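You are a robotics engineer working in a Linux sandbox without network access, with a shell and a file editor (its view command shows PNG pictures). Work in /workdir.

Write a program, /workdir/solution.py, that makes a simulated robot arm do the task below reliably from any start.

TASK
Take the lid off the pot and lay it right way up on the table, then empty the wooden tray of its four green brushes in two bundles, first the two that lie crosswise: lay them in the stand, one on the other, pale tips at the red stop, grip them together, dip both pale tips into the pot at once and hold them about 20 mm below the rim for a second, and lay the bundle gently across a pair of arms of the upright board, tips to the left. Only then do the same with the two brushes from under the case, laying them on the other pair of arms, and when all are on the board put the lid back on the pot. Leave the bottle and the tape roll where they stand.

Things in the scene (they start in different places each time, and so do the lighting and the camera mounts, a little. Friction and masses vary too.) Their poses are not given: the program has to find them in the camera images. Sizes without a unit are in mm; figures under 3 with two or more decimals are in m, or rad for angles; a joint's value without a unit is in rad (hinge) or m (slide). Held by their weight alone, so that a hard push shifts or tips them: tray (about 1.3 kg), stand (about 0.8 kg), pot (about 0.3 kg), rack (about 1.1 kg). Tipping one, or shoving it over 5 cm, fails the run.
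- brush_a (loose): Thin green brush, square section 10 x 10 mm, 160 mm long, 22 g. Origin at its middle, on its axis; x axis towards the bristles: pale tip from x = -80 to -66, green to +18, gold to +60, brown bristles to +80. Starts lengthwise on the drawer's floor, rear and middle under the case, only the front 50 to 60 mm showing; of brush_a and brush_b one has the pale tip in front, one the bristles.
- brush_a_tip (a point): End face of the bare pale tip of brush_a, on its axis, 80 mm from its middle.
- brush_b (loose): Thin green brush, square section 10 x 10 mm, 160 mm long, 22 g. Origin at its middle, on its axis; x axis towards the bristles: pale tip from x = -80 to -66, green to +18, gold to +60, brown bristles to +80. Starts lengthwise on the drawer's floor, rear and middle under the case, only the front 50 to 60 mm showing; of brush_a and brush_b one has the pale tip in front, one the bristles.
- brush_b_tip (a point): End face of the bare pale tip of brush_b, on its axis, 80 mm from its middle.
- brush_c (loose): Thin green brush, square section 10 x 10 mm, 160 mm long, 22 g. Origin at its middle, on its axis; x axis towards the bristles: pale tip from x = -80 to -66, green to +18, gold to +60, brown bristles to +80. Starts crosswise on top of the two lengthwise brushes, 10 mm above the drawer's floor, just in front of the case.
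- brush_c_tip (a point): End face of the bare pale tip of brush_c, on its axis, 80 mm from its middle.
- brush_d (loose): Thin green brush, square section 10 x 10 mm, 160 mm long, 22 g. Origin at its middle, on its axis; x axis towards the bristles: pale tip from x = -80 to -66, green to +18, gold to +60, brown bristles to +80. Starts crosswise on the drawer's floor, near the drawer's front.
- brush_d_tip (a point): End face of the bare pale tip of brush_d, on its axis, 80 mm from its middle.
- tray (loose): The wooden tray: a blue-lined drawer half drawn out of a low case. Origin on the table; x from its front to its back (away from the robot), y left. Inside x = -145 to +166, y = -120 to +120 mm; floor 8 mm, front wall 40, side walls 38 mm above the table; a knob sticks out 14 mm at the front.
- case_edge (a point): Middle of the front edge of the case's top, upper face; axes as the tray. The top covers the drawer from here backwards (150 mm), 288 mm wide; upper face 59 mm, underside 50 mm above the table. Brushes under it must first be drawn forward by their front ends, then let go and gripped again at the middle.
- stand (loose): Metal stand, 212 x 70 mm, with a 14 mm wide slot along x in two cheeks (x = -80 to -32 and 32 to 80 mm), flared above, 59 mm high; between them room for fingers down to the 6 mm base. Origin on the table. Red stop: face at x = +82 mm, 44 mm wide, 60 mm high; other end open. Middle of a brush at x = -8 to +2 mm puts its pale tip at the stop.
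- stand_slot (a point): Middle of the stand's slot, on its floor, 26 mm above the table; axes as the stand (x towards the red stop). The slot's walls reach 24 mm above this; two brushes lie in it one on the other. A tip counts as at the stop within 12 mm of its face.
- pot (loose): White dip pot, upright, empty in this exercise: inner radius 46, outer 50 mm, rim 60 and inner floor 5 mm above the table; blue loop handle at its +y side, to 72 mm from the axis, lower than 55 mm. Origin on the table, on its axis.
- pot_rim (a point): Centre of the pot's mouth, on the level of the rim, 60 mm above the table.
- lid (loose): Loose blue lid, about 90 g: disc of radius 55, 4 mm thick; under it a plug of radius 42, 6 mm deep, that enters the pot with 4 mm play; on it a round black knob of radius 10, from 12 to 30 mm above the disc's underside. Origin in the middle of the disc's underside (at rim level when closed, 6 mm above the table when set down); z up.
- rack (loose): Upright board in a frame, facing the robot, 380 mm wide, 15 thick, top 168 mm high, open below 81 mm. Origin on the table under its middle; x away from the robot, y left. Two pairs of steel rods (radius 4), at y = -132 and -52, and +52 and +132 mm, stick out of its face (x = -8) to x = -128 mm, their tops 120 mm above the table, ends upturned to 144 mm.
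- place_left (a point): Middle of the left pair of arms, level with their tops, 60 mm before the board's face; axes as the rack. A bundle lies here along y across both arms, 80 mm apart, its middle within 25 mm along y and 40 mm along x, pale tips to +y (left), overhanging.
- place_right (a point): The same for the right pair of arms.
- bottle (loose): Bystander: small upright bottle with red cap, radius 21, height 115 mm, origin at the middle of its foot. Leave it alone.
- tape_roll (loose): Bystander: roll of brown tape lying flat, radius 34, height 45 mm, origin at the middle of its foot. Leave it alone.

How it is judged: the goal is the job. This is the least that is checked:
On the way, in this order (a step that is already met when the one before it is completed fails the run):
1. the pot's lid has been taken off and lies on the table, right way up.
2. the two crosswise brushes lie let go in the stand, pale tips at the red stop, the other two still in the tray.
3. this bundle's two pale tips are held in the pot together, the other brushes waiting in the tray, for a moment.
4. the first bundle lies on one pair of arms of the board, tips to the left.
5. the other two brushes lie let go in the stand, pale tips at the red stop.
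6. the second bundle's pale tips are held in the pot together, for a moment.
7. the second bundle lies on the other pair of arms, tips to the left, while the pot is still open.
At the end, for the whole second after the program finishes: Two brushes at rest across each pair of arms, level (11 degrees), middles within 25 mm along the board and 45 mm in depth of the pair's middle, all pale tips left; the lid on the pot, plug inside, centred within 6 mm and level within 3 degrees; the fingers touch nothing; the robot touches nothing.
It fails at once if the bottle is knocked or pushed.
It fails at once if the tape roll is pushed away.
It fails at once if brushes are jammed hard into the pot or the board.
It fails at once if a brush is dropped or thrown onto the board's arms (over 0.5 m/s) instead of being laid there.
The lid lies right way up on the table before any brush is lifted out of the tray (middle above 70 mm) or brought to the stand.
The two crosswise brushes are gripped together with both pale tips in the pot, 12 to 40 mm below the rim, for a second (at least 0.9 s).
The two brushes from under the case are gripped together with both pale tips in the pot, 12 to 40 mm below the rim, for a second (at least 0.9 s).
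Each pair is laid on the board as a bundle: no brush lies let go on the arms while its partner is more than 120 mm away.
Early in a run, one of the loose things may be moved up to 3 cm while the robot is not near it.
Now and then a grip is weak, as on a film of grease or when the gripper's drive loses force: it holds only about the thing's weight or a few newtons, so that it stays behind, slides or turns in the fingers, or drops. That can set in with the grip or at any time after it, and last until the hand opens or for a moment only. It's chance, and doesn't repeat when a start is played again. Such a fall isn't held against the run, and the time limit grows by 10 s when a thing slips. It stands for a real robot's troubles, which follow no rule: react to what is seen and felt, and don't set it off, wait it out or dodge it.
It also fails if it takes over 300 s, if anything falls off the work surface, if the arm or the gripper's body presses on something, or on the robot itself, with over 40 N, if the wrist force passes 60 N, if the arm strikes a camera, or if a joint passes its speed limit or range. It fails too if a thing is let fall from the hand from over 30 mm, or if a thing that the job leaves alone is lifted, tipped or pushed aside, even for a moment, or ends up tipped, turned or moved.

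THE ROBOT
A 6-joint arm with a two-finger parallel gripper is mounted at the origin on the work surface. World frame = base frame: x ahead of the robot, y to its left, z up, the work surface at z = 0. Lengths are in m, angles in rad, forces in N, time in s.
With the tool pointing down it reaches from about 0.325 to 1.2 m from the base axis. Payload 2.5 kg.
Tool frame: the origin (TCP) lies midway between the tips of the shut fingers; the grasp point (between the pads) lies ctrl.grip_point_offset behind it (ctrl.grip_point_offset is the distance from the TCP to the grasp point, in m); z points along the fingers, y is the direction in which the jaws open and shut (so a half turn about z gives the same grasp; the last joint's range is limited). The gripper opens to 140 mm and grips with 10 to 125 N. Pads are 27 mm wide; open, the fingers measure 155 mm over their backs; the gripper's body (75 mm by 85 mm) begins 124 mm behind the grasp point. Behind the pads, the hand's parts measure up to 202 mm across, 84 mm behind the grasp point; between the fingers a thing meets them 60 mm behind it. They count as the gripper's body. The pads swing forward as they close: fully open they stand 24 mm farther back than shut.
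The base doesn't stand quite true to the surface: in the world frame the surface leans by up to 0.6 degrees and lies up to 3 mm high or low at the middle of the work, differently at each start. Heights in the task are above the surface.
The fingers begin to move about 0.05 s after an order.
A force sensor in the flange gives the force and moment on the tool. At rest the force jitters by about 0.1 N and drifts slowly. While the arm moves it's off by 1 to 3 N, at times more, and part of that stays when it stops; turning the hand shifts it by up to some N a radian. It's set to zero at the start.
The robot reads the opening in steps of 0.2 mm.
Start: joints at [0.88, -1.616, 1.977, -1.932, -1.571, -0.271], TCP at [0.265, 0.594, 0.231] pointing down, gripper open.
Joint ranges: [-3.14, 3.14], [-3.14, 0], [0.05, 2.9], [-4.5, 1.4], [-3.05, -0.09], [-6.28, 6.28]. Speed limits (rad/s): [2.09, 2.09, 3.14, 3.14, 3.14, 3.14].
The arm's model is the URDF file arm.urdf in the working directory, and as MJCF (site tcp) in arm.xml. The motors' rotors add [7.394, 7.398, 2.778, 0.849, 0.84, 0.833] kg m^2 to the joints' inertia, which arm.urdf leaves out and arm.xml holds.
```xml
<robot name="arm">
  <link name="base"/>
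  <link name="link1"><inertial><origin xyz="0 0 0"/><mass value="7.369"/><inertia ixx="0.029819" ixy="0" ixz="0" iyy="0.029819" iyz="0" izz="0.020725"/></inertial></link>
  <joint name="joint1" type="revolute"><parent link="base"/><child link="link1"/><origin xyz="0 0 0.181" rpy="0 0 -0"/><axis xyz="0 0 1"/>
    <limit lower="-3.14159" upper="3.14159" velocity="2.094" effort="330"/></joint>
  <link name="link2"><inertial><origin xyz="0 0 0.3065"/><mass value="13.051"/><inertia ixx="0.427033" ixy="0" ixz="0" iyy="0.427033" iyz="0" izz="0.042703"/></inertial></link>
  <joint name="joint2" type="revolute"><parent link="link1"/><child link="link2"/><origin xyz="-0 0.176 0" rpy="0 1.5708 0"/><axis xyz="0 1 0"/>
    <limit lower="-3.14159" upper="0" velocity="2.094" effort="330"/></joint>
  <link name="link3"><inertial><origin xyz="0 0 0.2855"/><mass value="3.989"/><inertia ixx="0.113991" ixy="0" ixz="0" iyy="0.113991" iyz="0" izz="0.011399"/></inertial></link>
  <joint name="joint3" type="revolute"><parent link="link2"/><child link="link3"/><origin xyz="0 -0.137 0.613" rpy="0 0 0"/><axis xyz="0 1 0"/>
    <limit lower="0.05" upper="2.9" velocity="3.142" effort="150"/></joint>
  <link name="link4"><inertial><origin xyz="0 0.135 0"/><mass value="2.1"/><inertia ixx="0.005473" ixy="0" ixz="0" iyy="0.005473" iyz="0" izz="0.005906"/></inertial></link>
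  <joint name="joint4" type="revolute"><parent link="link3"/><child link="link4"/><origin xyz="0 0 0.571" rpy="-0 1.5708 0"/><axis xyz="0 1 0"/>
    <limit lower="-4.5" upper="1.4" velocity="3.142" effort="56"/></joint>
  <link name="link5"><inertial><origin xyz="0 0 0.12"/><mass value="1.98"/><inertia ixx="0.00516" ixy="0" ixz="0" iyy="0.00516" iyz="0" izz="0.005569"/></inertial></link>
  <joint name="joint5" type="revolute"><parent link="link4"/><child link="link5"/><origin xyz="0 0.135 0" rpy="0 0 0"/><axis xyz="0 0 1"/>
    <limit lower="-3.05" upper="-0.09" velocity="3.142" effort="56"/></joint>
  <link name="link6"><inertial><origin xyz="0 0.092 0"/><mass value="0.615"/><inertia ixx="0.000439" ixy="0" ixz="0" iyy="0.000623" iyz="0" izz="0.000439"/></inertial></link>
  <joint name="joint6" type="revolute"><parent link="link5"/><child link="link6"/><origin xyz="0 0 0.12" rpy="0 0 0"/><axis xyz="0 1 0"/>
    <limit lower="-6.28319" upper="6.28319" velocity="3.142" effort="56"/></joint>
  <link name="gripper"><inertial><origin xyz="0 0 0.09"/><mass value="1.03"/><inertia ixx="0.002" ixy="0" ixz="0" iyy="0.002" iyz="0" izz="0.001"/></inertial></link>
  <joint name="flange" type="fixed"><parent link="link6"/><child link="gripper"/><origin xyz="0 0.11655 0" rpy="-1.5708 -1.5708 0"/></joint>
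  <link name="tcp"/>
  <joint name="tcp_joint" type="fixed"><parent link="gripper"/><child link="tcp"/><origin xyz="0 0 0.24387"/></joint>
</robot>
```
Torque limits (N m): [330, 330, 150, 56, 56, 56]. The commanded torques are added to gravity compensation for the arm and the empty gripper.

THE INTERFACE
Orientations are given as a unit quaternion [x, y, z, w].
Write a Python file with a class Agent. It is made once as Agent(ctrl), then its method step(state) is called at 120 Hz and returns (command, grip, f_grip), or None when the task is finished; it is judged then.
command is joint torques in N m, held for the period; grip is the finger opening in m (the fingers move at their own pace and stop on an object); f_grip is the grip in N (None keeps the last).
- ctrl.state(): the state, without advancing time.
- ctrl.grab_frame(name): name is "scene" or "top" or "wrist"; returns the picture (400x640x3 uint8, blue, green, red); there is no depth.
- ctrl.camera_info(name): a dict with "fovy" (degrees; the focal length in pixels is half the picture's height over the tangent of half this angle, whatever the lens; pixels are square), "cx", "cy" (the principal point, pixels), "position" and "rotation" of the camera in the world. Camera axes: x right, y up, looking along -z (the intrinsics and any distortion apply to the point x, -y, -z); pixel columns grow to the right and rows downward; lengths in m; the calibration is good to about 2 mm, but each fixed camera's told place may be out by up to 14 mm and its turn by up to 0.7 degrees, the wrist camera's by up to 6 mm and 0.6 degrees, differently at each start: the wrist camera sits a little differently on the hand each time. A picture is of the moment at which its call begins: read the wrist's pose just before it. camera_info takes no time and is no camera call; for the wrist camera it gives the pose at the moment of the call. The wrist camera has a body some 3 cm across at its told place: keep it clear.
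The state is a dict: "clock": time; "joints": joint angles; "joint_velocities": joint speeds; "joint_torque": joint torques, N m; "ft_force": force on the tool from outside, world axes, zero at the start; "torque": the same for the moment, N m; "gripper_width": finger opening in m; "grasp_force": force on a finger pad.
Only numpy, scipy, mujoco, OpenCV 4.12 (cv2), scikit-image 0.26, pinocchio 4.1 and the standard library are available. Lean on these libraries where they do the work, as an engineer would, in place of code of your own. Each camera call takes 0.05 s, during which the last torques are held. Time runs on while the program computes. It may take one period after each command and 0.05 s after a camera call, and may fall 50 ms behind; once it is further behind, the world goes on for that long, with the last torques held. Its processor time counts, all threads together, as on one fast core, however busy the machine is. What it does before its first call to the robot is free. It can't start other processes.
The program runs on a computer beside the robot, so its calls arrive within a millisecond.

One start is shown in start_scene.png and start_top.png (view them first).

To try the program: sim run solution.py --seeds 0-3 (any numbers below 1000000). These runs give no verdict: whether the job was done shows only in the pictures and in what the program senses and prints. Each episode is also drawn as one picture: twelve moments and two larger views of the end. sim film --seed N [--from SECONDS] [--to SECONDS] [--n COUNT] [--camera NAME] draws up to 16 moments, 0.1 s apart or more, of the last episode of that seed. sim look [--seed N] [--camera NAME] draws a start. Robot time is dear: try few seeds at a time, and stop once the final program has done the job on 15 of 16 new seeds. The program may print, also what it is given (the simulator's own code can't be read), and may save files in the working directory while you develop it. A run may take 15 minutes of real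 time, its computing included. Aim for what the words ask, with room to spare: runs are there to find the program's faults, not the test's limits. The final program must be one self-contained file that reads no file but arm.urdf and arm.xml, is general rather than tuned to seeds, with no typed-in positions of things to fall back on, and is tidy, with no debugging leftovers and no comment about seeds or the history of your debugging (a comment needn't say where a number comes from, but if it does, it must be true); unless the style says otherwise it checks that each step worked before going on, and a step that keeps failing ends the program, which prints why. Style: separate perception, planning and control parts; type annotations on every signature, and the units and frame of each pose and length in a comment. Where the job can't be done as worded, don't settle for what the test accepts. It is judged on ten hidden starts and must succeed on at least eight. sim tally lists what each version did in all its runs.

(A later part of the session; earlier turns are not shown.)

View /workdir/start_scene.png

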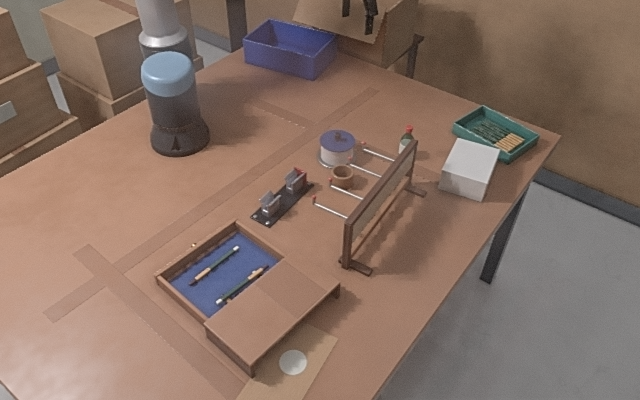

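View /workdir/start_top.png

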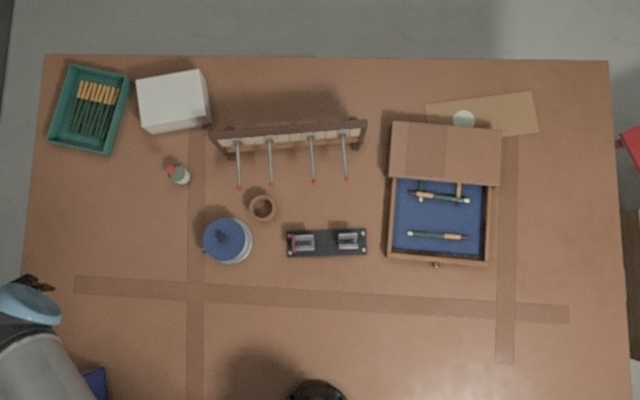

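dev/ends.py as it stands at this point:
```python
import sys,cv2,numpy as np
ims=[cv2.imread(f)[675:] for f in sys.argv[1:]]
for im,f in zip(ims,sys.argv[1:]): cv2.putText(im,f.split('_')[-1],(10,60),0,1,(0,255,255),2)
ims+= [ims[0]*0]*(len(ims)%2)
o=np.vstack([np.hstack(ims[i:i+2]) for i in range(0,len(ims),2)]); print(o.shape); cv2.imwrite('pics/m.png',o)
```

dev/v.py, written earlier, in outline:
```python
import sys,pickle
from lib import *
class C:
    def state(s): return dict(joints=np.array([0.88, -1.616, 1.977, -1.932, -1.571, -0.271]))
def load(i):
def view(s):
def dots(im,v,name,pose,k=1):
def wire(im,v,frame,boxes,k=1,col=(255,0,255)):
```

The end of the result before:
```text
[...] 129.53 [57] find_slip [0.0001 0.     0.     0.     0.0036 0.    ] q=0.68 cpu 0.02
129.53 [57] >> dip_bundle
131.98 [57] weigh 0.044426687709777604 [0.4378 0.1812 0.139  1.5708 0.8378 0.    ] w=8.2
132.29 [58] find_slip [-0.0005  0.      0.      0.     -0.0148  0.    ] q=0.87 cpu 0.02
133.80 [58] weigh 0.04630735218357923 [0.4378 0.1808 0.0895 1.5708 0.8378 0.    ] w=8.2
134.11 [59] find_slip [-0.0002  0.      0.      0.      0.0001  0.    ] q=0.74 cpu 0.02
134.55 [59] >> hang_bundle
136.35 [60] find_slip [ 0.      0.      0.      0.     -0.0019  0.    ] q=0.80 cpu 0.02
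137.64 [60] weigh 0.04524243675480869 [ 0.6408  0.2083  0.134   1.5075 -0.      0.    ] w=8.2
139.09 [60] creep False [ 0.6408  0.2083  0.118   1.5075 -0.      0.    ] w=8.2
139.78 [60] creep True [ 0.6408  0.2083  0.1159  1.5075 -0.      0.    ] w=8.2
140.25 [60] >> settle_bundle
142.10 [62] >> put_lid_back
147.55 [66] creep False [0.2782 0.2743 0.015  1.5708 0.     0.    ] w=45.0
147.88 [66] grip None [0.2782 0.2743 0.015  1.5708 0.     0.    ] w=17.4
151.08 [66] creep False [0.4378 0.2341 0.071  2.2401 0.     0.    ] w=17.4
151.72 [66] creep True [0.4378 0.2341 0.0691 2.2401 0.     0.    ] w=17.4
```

```bash
cd /workdir && cat > dev/inject.py <<'E'

MAX_SETBACKS = 12
SCEN = {}
def _idle():
    while True: yield
def INJECT(s, st, r):
    a, j = s.arm, CUR['job']; t = st['clock']
    if 'plan' not in CUR: CUR['plan'] = list(SCEN[s.id]); CUR['until'] = -1
    P = CUR['plan']; key = (j.load.kind if j.load else None, CUR.get('phase'))
    if key != CUR.get('key'): CUR['key'] = key; CUR['t0'] = t
    if CUR.get('frozen'):
        if t > CUR['until'] + 0.3:
            if a.width < 0.0078 or CUR['n'] > 14: s.steps = CUR.pop('frozen'); note('### pulses', CUR['n'], a.width); CUR['until'] = -1
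            else: CUR['n'] += 1; CUR['until'] = t + 0.016 + 0.002 * CUR['n']
    elif P and a.held_width and key == P[0][:2] and t - CUR['t0'] > P[0][2] and (P[0][3] or not a.reference[1].any()):
        note('### inject', P[0], a.hand_pose(st['joints'])); CUR['until'] = t + P[0][3]
        if not P[0][3]: CUR['frozen'] = s.steps; s.steps = _idle(); CUR['n'] = 0
        P.pop(0)
    return (r[0], (a.held_width or 0.01) + 0.006, r[2]) if t < CUR['until'] else r
E
cat > dev/scen.py <<'E'
SCEN.update({
 '57412': [('bundle','hang_bundle',2.0,0),('lid','put_lid_back',1.05,.15)],
 '74731': [('bundle','hang_bundle',1.2,0),('lid','put_lid_back',1.5,.15)],
 '58984': [('bundle','hang_bundle',1.5,.2),('bundle','dip_bundle',3.2,0),('lid','put_lid_back',0.85,.15)],
 '19692': [('bundle','dip_bundle',1.3,0),('lid','put_lid_back',1.2,.15)]})
E
cat dev/run.py dev/inject.py dev/scen.py > dev/runi.py; sim run dev/runi.py --seeds 10-13 | tee dev/out.txt; for i in 57412 74731 58984 19692; do echo == $i; grep -E "###|!!!|>>" dev/d/r_$i.txt | cut -c1-150 | awk '$1>65'; done; sim tally | tail -2
```

```text
seed 10: ran (168.57 s, 5.58 s of it while the program computed)
  peaks (forces smoothed over 0.04 s; joint_speed as a share of its limit): {'wrist_N': 10.94, 'joint_speed': 0.8}
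  printed:
    146.5 s: trying to put the lid back: it slipped out of the fingers
    id 57412 table [0.     0.     0.0054 0.     0.0073 0.0037]
seed 11: ran (178.47 s, 6.08 s of it while the program computed)
  peaks (forces smoothed over 0.04 s; joint_speed as a share of its limit): {'wrist_N': 14.96, 'joint_speed': 0.8}
  printed:
    54.7 s: trying to lay two brushes in the stand: it slipped out of the fingers
    155.9 s: trying to put the lid back: it slipped out of the fingers
    id 74731 table [ 0.      0.     -0.0053  0.     -0.0043 -0.0034]
seed 12: ran (211.79 s, 7.31 s of it while the program computed)
  peaks (forces smoothed over 0.04 s; joint_speed as a share of its limit): {'wrist_N': 10.04, 'joint_speed': 0.8}
  printed:
    75.5 s: trying to dip a bundle and lay it on the board: no brush shows between the fingers
    131.7 s: trying to dip a bundle and lay it on the board: it slid -8 mm and turned -8 degrees in the fingers
    190.1 s: trying to put the lid back: it slipped out of the fingers
    198.2 s: trying to put the lid back: it slipped out of the fingers
    id 58984 table [ 0.      0.     -0.0028  0.     -0.0068 -0.0049]
seed 13: ran (198.4 s, 6.73 s of it while the program computed)
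  peaks (forces smoothed over 0.04 s; joint_speed as a share of its limit): {'wrist_N': 10.26, 'joint_speed': 0.8}
  printed:
    11.6 s: trying to calibrate the wrist camera: the views of the rack disagree
    77.9 s: trying to dip a bundle and lay it on the board: it slid -9 mm and turned -1 degrees in the fingers
    194.4 s: trying to put the lid back: it slipped out of the fingers
    id 19692 table [ 0.      0.      0.0034 -0.      0.0062  0.0027]
seed 10 drawn, picture: /workdir/pics/film_32_10.png
seed 11 drawn, picture: /workdir/pics/film_32_11.png
seed 12 drawn, picture: /workdir/pics/film_32_12.png
seed 13 drawn, picture: /workdir/pics/film_32_13.png
4 run
== 57412
66.38 [29] >> dip_bundle
71.35 [31] >> hang_bundle
73.58 [32] ### inject ('bundle', 'hang_bundle', 2.0, 0) [ 0.642   0.0153  0.1342  1.5     0.     -0.0002]
74.21 [32] ### pulses 1 0.007742
77.28 [32] >> settle_bundle
79.08 [34] >> process_bundle
80.83 [36] >> add_brush
82.87 [38] >> draw_out
93.51 [40] >> lay_in_stand
100.07 [43] >> add_brush
102.35 [45] >> draw_out
113.37 [47] >> lay_in_stand
126.65 [55] >> dip_bundle
131.62 [57] >> hang_bundle
137.23 [58] >> settle_bundle
139.11 [60] >> put_lid_back
146.08 [64] ### inject ('lid', 'put_lid_back', 1.05, 0.15) [ 0.3817  0.2576  0.11    1.359   0.     -0.    ]
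146.52 [64] !!! 146.5 s: trying to put the lid back: it slipped out of the fingers
146.52 [64] >> clear_hand
146.99 [64] >> put_lid_back
151.03 [66] >> set_aside
== 74731
75.33 [33] >> dip_bundle
80.35 [35] >> hang_bundle
81.84 [35] ### inject ('bundle', 'hang_bundle', 1.2, 0) [ 0.6288  0.0251  0.1713  1.5026 -0.     -0.0003]
82.47 [35] ### pulses 1 0.007742
86.28 [36] >> settle_bundle
88.07 [38] >> process_bundle
89.63 [40] >> add_brush
91.66 [42] >> draw_out
102.08 [44] >> lay_in_stand
108.59 [47] >> add_brush
110.87 [49] >> draw_out
122.31 [51] >> lay_in_stand
135.53 [59] >> dip_bundle
140.55 [61] >> hang_bundle
146.28 [62] >> settle_bundle
148.17 [64] >> put_lid_back
155.46 [68] ### inject ('lid', 'put_lid_back', 1.5, 0.15) [ 0.4376  0.2341  0.1043  2.2405 -0.0002  0.0003]
155.88 [68] !!! 155.9 s: trying to put the lid back: it slipped out of the fingers
155.88 [68] >> clear_hand
156.35 [68] >> put_lid_back
160.83 [70] >> set_aside
== 58984
68.51 [29] >> dip_bundle
73.53 [31] >> hang_bundle
75.03 [31] ### inject ('bundle', 'hang_bundle', 1.5, 0.2) [ 0.6639 -0.0318  0.1872  1.6229 -0.      0.0002]
75.50 [32] !!! 75.5 s: trying to dip a bundle and lay it on the board: no brush shows between the fingers
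75.50 [32] >> clear_hand
76.03 [32] >> process_bundle
76.03 [32] >> settle_bundle
77.75 [34] >> process_bundle
79.56 [36] >> add_brush
82.05 [38] >> draw_out
92.58 [40] >> lay_in_stand
99.32 [43] >> add_brush
101.70 [45] >> draw_out
112.89 [47] >> lay_in_stand
126.13 [55] >> dip_bundle
129.50 [56] ### inject ('bundle', 'dip_bundle', 3.2, 0) [ 0.4571  0.2061  0.0889  1.5707  0.8377 -0.0002]
130.46 [56] ### pulses 2 0.007584
131.67 [57] !!! 131.7 s: trying to dip a bundle and lay it on the board: it slid -8 mm and turned -8 degrees in the fingers
131.67 [57] >> clear_hand
131.67 [57] >> set_aside
136.01 [57] >> process_bundle
138.99 [59] >> add_brush
144.35 [61] >> lay_in_stand
151.40 [64] >> add_brush
156.77 [66] >> lay_in_stand
170.53 [74] >> dip_bundle
175.55 [76] >> hang_bundle
181.08 [77] >> settle_bundle
182.97 [79] >> put_lid_back
189.62 [83] ### inject ('lid', 'put_lid_back', 0.85, 0.15) [0.3233 0.2576 0.1099 1.541  0.     0.0001]
190.09 [83] !!! 190.1 s: trying to put the lid back: it slipped out of the fingers
190.09 [83] >> clear_hand
190.57 [83] >> put_lid_back
198.18 [89] !!! 198.2 s: trying to put the lid back: it slipped out of the fingers
198.18 [89] >> clear_hand
198.66 [89] >> put_lid_back
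== 19692
74.51 [36] >> dip_bundle
75.82 [36] ### inject ('bundle', 'dip_bundle', 1.3, 0) [ 0.46    0.169   0.1395  1.5708  0.8377 -0.0001]
76.78 [36] ### pulses 2 0.007742
77.91 [37] !!! 77.9 s: trying to dip a bundle and lay it on the board: it slid -9 mm and turned -1 degrees in the fingers
77.91 [37] >> clear_hand
77.91 [37] >> set_aside
82.08 [37] >> process_bundle
84.97 [39] >> add_brush
90.48 [41] >> lay_in_stand
96.98 [44] >> add_brush
102.42 [46] >> lay_in_stand
115.58 [54] >> dip_bundle
120.28 [56] >> hang_bundle
126.03 [57] >> settle_bundle
127.83 [59] >> process_bundle
129.47 [61] >> add_brush
131.57 [63] >> draw_out
142.12 [65] >> lay_in_stand
148.47 [68] >> add_brush
150.84 [70] >> draw_out
161.63 [72] >> lay_in_stand
174.73 [80] >> dip_bundle
179.43 [82] >> hang_bundle
185.03 [83] >> settle_bundle
186.93 [85] >> put_lid_back
193.97 [89] ### inject ('lid', 'put_lid_back', 1.2, 0.15) [0.4142 0.2319 0.11   2.1861 0.     0.0001]
194.44 [89] !!! 194.4 s: trying to put the lid back: it slipped out of the fingers
194.44 [89] >> clear_hand
194.92 [89] >> put_lid_back
version 13, dev/runi.py: 4 runs, on seeds 10-13; peak wrist force 15 N, highest fall 32 mm, largest shift of a thing to be left alone 0 mm
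The program as it stands hasn't run.
```

```bash
cd /workdir && python3 dev/ends.py pics/film_32_1[0-3].png; for i in 19692 57412 74731; do grep -A30 "inject ('lid" dev/d/r_$i.txt | grep -E "lid|pot|grip|True" | cut -c1-150; grep "fit_outline pot" dev/d/r_$i.txt | tail -2;  echo; done; grep -A8 "inject ('bundle'" dev/d/r_57412.txt dev/d/r_74731.txt | cut -c1-170
```

View /workdir/pics/m.png

```text
(900, 2400, 3)
193.97 [89] ### inject ('lid', 'put_lid_back', 1.2, 0.15) [0.4142 0.2319 0.11   2.1861 0.     0.0001]
194.44 [89] !!! 194.4 s: trying to put the lid back: it slipped out of the fingers
194.92 [89] >> put_lid_back
196.70 [91] fit_outline lid [0.4591 0.2217 0.0596 0.     0.     0.    ] q=0.84 cpu 0.11
196.70 [91] fit_outline lid [ 0.459   0.2216  0.0593  0.      0.0013 -0.0059] q=0.83 cpu 0.03
170.45 [79] fit_outline pot [0.4599 0.2224 0.     0.8461 0.     0.    ] q=0.58 cpu 0.04
189.85 [89] fit_outline pot [0.4599 0.2224 0.     0.8464 0.     0.    ] q=0.58 cpu 0.05

146.08 [64] ### inject ('lid', 'put_lid_back', 1.05, 0.15) [ 0.3817  0.2576  0.11    1.359   0.     -0.    ]
146.52 [64] !!! 146.5 s: trying to put the lid back: it slipped out of the fingers
146.99 [64] >> put_lid_back
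148.50 [66] fit_outline lid [0.4263 0.2357 0.0597 0.     0.     0.    ] q=0.85 cpu 0.13
148.50 [66] fit_outline lid [ 0.4262  0.2355  0.0595  0.     -0.0012 -0.0099] q=0.84 cpu 0.04
150.70 [66] grip None [0.4262 0.2355 0.069  1.5708 0.     0.    ] w=17.4
151.03 [66] free_spot [0.277 0.309 0.   ] cpu 0.05
154.67 [66] creep True [0.277  0.309  0.015  1.5708 0.     0.    ] w=17.4
156.79 [68] fit_outline lid [0.2778 0.3095 0.0074 0.     0.     0.    ] q=0.85 cpu 0.13
156.79 [68] fit_outline lid [ 0.2778  0.3093  0.0073  0.      0.0012 -0.0182] q=0.86 cpu 0.04
158.27 [70] fit_outline pot [ 0.4236  0.2369  0.     -0.2957  0.      0.    ] q=0.64 cpu 0.05
161.15 [70] grip None [0.2778 0.3093 0.015  1.5708 0.     0.    ] w=17.4
164.86 [70] creep True [0.4236 0.2369 0.0691 1.2783 0.     0.    ] w=17.4
166.88 [72] fit_outline lid [0.4241 0.2367 0.0608 0.     0.     0.    ] q=0.86 cpu 0.14
166.88 [72] fit_outline lid [ 0.4241  0.2368  0.0605  0.      0.002  -0.0007] q=0.85 cpu 0.04
142.13 [64] fit_outline pot [ 0.4229  0.2372  0.     -0.2988  0.      0.    ] q=0.64 cpu 0.04
158.27 [70] fit_outline pot [ 0.4236  0.2369  0.     -0.2957  0.      0.    ] q=0.64 cpu 0.05

155.46 [68] ### inject ('lid', 'put_lid_back', 1.5, 0.15) [ 0.4376  0.2341  0.1043  2.2405 -0.0002  0.0003]
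155.88 [68] !!! 155.9 s: trying to put the lid back: it slipped out of the fingers
156.35 [68] >> put_lid_back
158.05 [70] fit_outline lid [0.4059 0.2034 0.0604 0.     0.     0.    ] q=0.73 cpu 0.14
158.05 [70] fit_outline lid [0.4055 0.2036 0.0597 0.     0.0022 0.0192] q=0.72 cpu 0.04
160.50 [70] grip None [0.4055 0.2036 0.069  1.5708 0.     0.    ] w=17.4
160.83 [70] free_spot [0.2773 0.2743 0.    ] cpu 0.01
164.38 [70] creep True [0.2773 0.2743 0.0152 1.5708 0.     0.    ] w=17.4
166.45 [72] fit_outline lid [0.2784 0.2743 0.0083 0.     0.     0.    ] q=0.84 cpu 0.10
166.45 [72] fit_outline lid [0.2782 0.2743 0.0082 0.     0.0008 0.0101] q=0.85 cpu 0.02
167.84 [74] fit_outline pot [0.4074 0.2054 0.     0.6699 0.     0.    ] q=0.57 cpu 0.05
170.74 [74] grip None [0.2782 0.2743 0.015  1.5708 0.     0.    ] w=17.4
174.60 [74] creep True [0.4074 0.2054 0.069  2.2411 0.     0.    ] w=17.4
176.78 [76] fit_outline lid [0.4076 0.2053 0.0599 0.     0.     0.    ] q=0.83 cpu 0.15
176.78 [76] fit_outline lid [0.4076 0.2054 0.06   0.     0.0014 0.0132] q=0.82 cpu 0.04
151.05 [68] fit_outline pot [0.4378 0.2341 0.     0.6675 0.     0.    ] q=0.58 cpu 0.05
167.84 [74] fit_outline pot [0.4074 0.2054 0.     0.6699 0.     0.    ] q=0.57 cpu 0.05

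dev/d/r_57412.txt:73.58 [32] ### inject ('bundle', 'hang_bundle', 2.0, 0) [ 0.642   0.0153  0.1342  1.5     0.     -0.0002]
dev/d/r_57412.txt-74.21 [32] ### pulses 1 0.007742
dev/d/r_57412.txt-75.11 [32] weigh 0.043969592438389445 [ 0.642   0.0153  0.134   1.4999 -0.      0.    ] w=7.7
dev/d/r_57412.txt-76.18 [32] creep True [ 0.642   0.0153  0.1226  1.4999 -0.      0.    ] w=7.7
dev/d/r_57412.txt-76.80 [32] creep True [ 0.642   0.0153  0.1229  1.4999 -0.      0.    ] w=7.7
dev/d/r_57412.txt-77.28 [32] >> settle_bundle
dev/d/r_57412.txt-78.62 [34] fit_outline rack [ 0.7162  0.1018  0.     -0.0731  0.      0.    ] q=0.80 cpu 0.04
dev/d/r_57412.txt-78.62 [34] fit_outline bottle [0.5383 0.1406 0.     0.     0.     0.    ] q=0.85 cpu 0.01
dev/d/r_57412.txt-78.78 [34] fit_brush [ 0.6415  0.0157  0.135  -1.636   0.    ] [112. 140.] cpu 0.10
--
dev/d/r_74731.txt:81.84 [35] ### inject ('bundle', 'hang_bundle', 1.2, 0) [ 0.6288  0.0251  0.1713  1.5026 -0.     -0.0003]
dev/d/r_74731.txt-82.47 [35] ### pulses 1 0.007742
dev/d/r_74731.txt-82.78 [36] find_slip [ 0.     0.     0.     0.    -0.004  0.   ] q=0.80 cpu 0.02
dev/d/r_74731.txt-84.08 [36] weigh 0.04520994519870328 [ 0.6287  0.0251  0.134   1.5026  0.     -0.    ] w=7.7
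dev/d/r_74731.txt-85.19 [36] creep True [ 0.6287  0.0251  0.122   1.5026  0.     -0.    ] w=7.7
dev/d/r_74731.txt-85.81 [36] creep True [ 0.6287  0.0251  0.1223  1.5026  0.     -0.    ] w=7.7
dev/d/r_74731.txt-86.28 [36] >> settle_bundle
dev/d/r_74731.txt-87.62 [38] fit_outline rack [ 0.7031  0.1128  0.     -0.0695  0.      0.    ] q=0.80 cpu 0.05
dev/d/r_74731.txt-87.62 [38] fit_outline bottle [0.5496 0.1386 0.     0.     0.     0.    ] q=0.88 cpu 0.00
```

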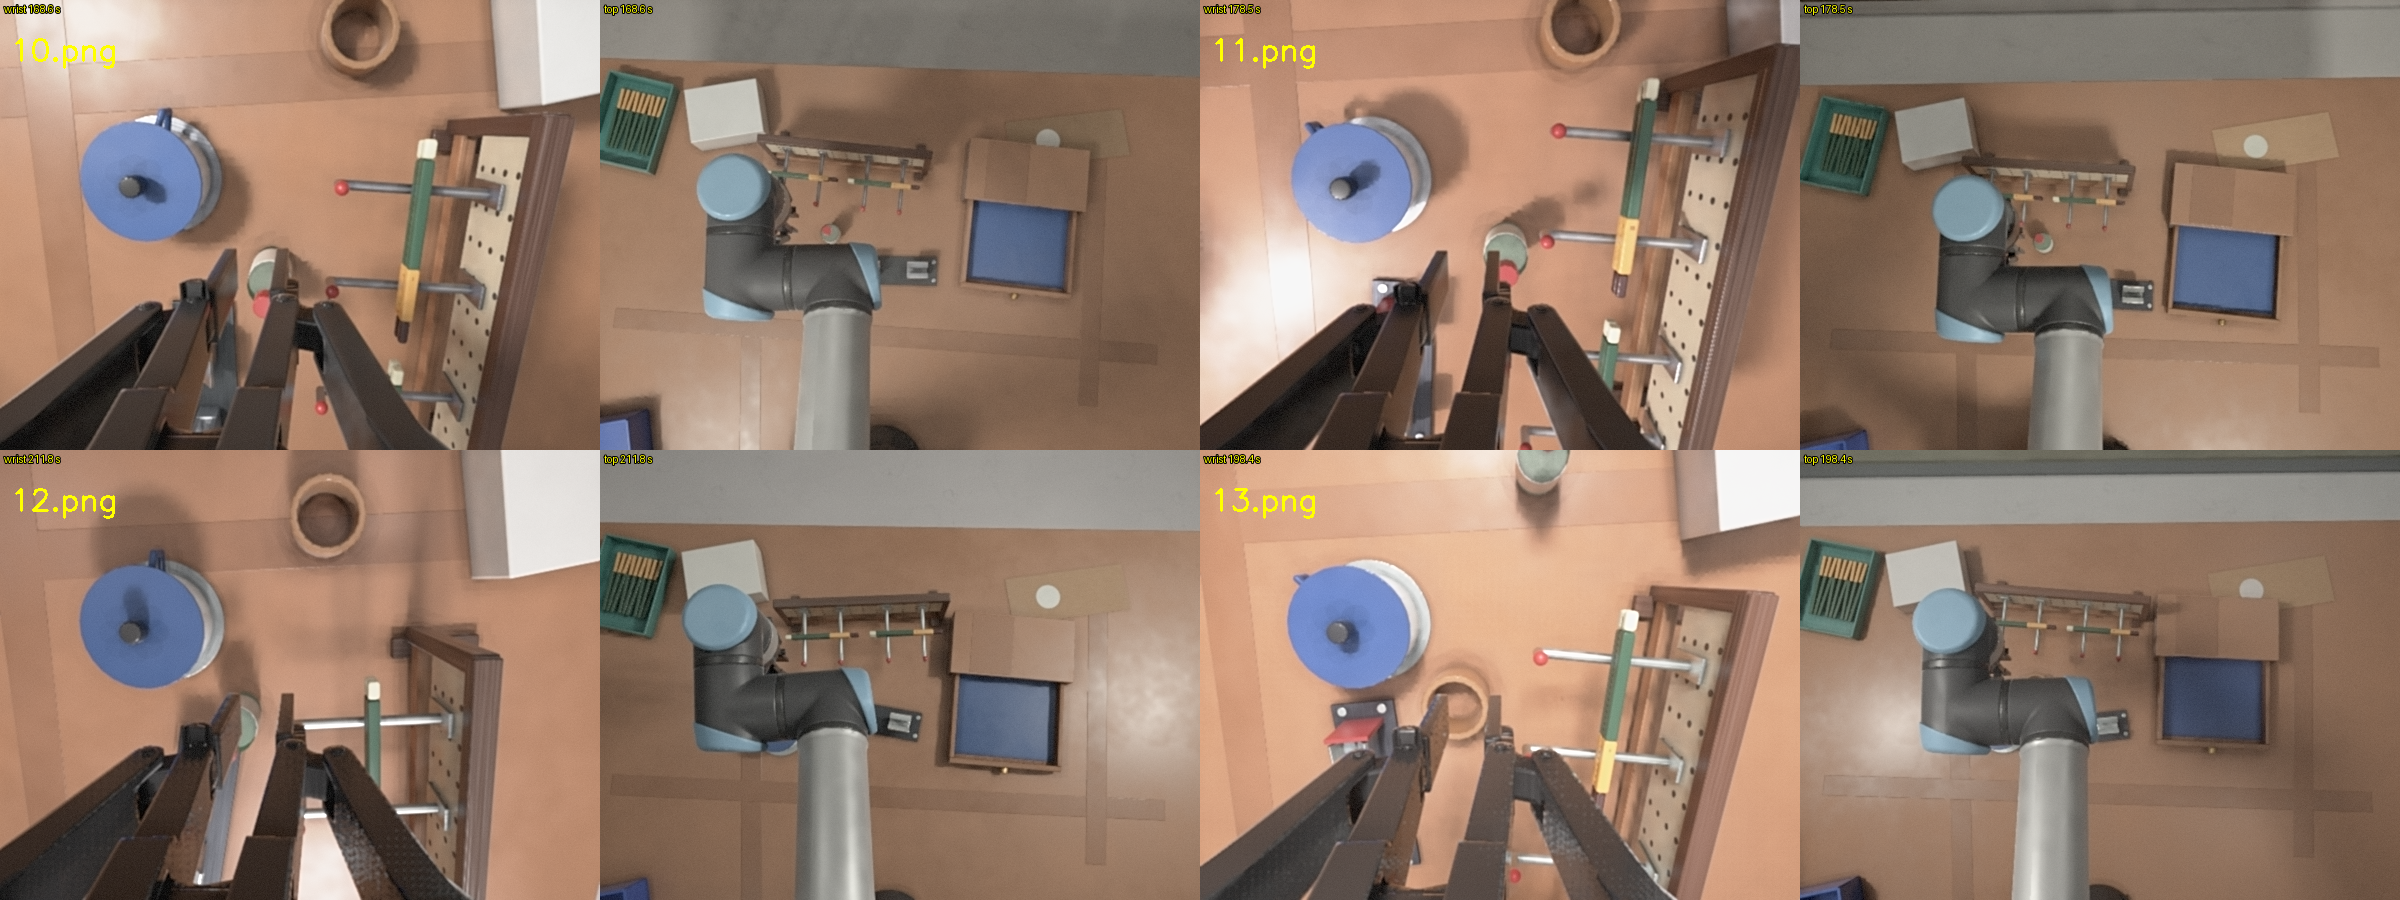

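```bash
cd /workdir && sim film --seed 11 --from 155.3 --to 157.6 --n 16 --camera scene; python3 - <<'E'
import sys; sys.path.insert(0,'dev')
from v import *
R=load('74731'); L=R['log']; arm.table=R['shots'][-1]['table']
for r in L[(L[:,0]>155.3)&(L[:,0]<157.6)][::8]: print('%.2f'%r[0], arm.hand_pose(r[-6:])[:4], r[7:10].round(1), 'w %.1f f %.0f'%(r[10]*1e3,r[11]))
E
```

```text
picture: /workdir/pics/part_1_11.png
155.31 [0.4363 0.2345 0.11   2.2345] [ 4.6  0.5 -0.9] w 17.4 f 39
155.38 [0.4376 0.2342 0.1096 2.2401] [2.9 0.7 1.7] w 17.4 f 39
155.44 [0.4376 0.2341 0.1051 2.2404] [ 2.7  1.2 -2. ] w 17.4 f 39
155.51 [0.4377 0.2341 0.104  2.2407] [2.1 0.9 0.1] w 17.4 f 39
155.57 [0.438  0.2341 0.1015 2.2408] [2.4 0.5 3.7] w 23.2 f 0
155.64 [0.4378 0.2341 0.0926 2.2408] [ 2.3 -0.3 -1.4] w 23.4 f 0
155.71 [0.4381 0.2342 0.0892 2.2408] [3.2 2.  7.3] w 14.4 f 38
155.77 [0.4391 0.2346 0.0901 2.2408] [2.5 1.2 0.8] w 0.5 f 0
155.84 [0.4378 0.2341 0.0891 2.2407] [2.6 0.9 0.6] w 0.0 f 0
155.91 [0.4374 0.2339 0.0886 2.2407] [2.2 0.6 0.8] w 0.0 f 0
155.98 [0.4373 0.2339 0.0886 2.2406] [2.3 0.4 0.8] w 9.6 f 0
156.04 [0.4374 0.234  0.0889 2.2407] [ 2.4  0.6 -1.2] w 12.0 f 0
156.11 [0.4375 0.234  0.0949 2.2407] [ 1.4  1.8 -3.6] w 12.0 f 0
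156.18 [0.4377 0.2341 0.1083 2.2407] [ 1.   1.7 -0.4] w 12.0 f 0
156.24 [0.4378 0.2341 0.1219 2.2407] [3.  1.6 2.9] w 12.0 f 0
156.31 [0.4378 0.2341 0.1284 2.2407] [2.4 0.8 3.2] w 12.0 f 0
156.38 [0.4377 0.2341 0.1287 2.2406] [ 2.   1.5 -0.1] w 12.0 f 0
156.44 [0.4372 0.2326 0.1297 2.2304] [ 2.7  2.5 -0.5] w 19.9 f 0
156.51 [0.435  0.2264 0.1337 2.1885] [ 4.1  3.2 -0.8] w 24.0 f 0
156.57 [0.4308 0.2147 0.1409 2.1095] [ 2.7  2.6 -0.9] w 24.0 f 0
156.64 [0.4249 0.1987 0.1509 2.0008] [2.6 1.9 0.3] w 24.0 f 0
156.71 [0.4184 0.1805 0.1621 1.8776] [2.1 0.1 1.7] w 24.0 f 0
156.77 [0.412  0.163  0.1729 1.7588] [ 1.8 -1.7  1.7] w 24.0 f 0
156.84 [0.4068 0.1488 0.1817 1.6624] [ 0.2 -2.9  2.8] w 24.0 f 0
156.91 [0.4035 0.1396 0.1873 1.6004] [ 0.5 -2.4  2.9] w 24.0 f 0
156.98 [0.4021 0.1358 0.1896 1.5746] [ 0.3 -1.6  1.9] w 24.0 f 0
157.04 [0.4019 0.1354 0.1899 1.5717] [0.8 0.  0.3] w 24.0 f 0
157.11 [0.4019 0.1353 0.1899 1.5712] [ 1.1 -0.   0.4] w 24.0 f 0
157.23 [0.402  0.1352 0.19   1.5706] [-0.7 -0.7  0.6] w 24.0 f 0
157.29 [0.4066 0.1372 0.19   1.5707] [-2.9 -1.9 -0. ] w 24.0 f 0
157.36 [0.422  0.1435 0.19   1.5708] [-3.7 -0.7  0.3] w 24.0 f 0
157.43 [0.4481 0.1541 0.19   1.5708] [-3.5 -0.4  2.7] w 24.0 f 0
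157.49 [0.4803 0.1673 0.19   1.5707] [ 1.  -0.2 -0.2] w 24.0 f 0
157.56 [0.5122 0.1803 0.19   1.5707] [3.1 1.5 0.4] w 24.0 f 0
```

View /workdir/pics/part_1_11.png

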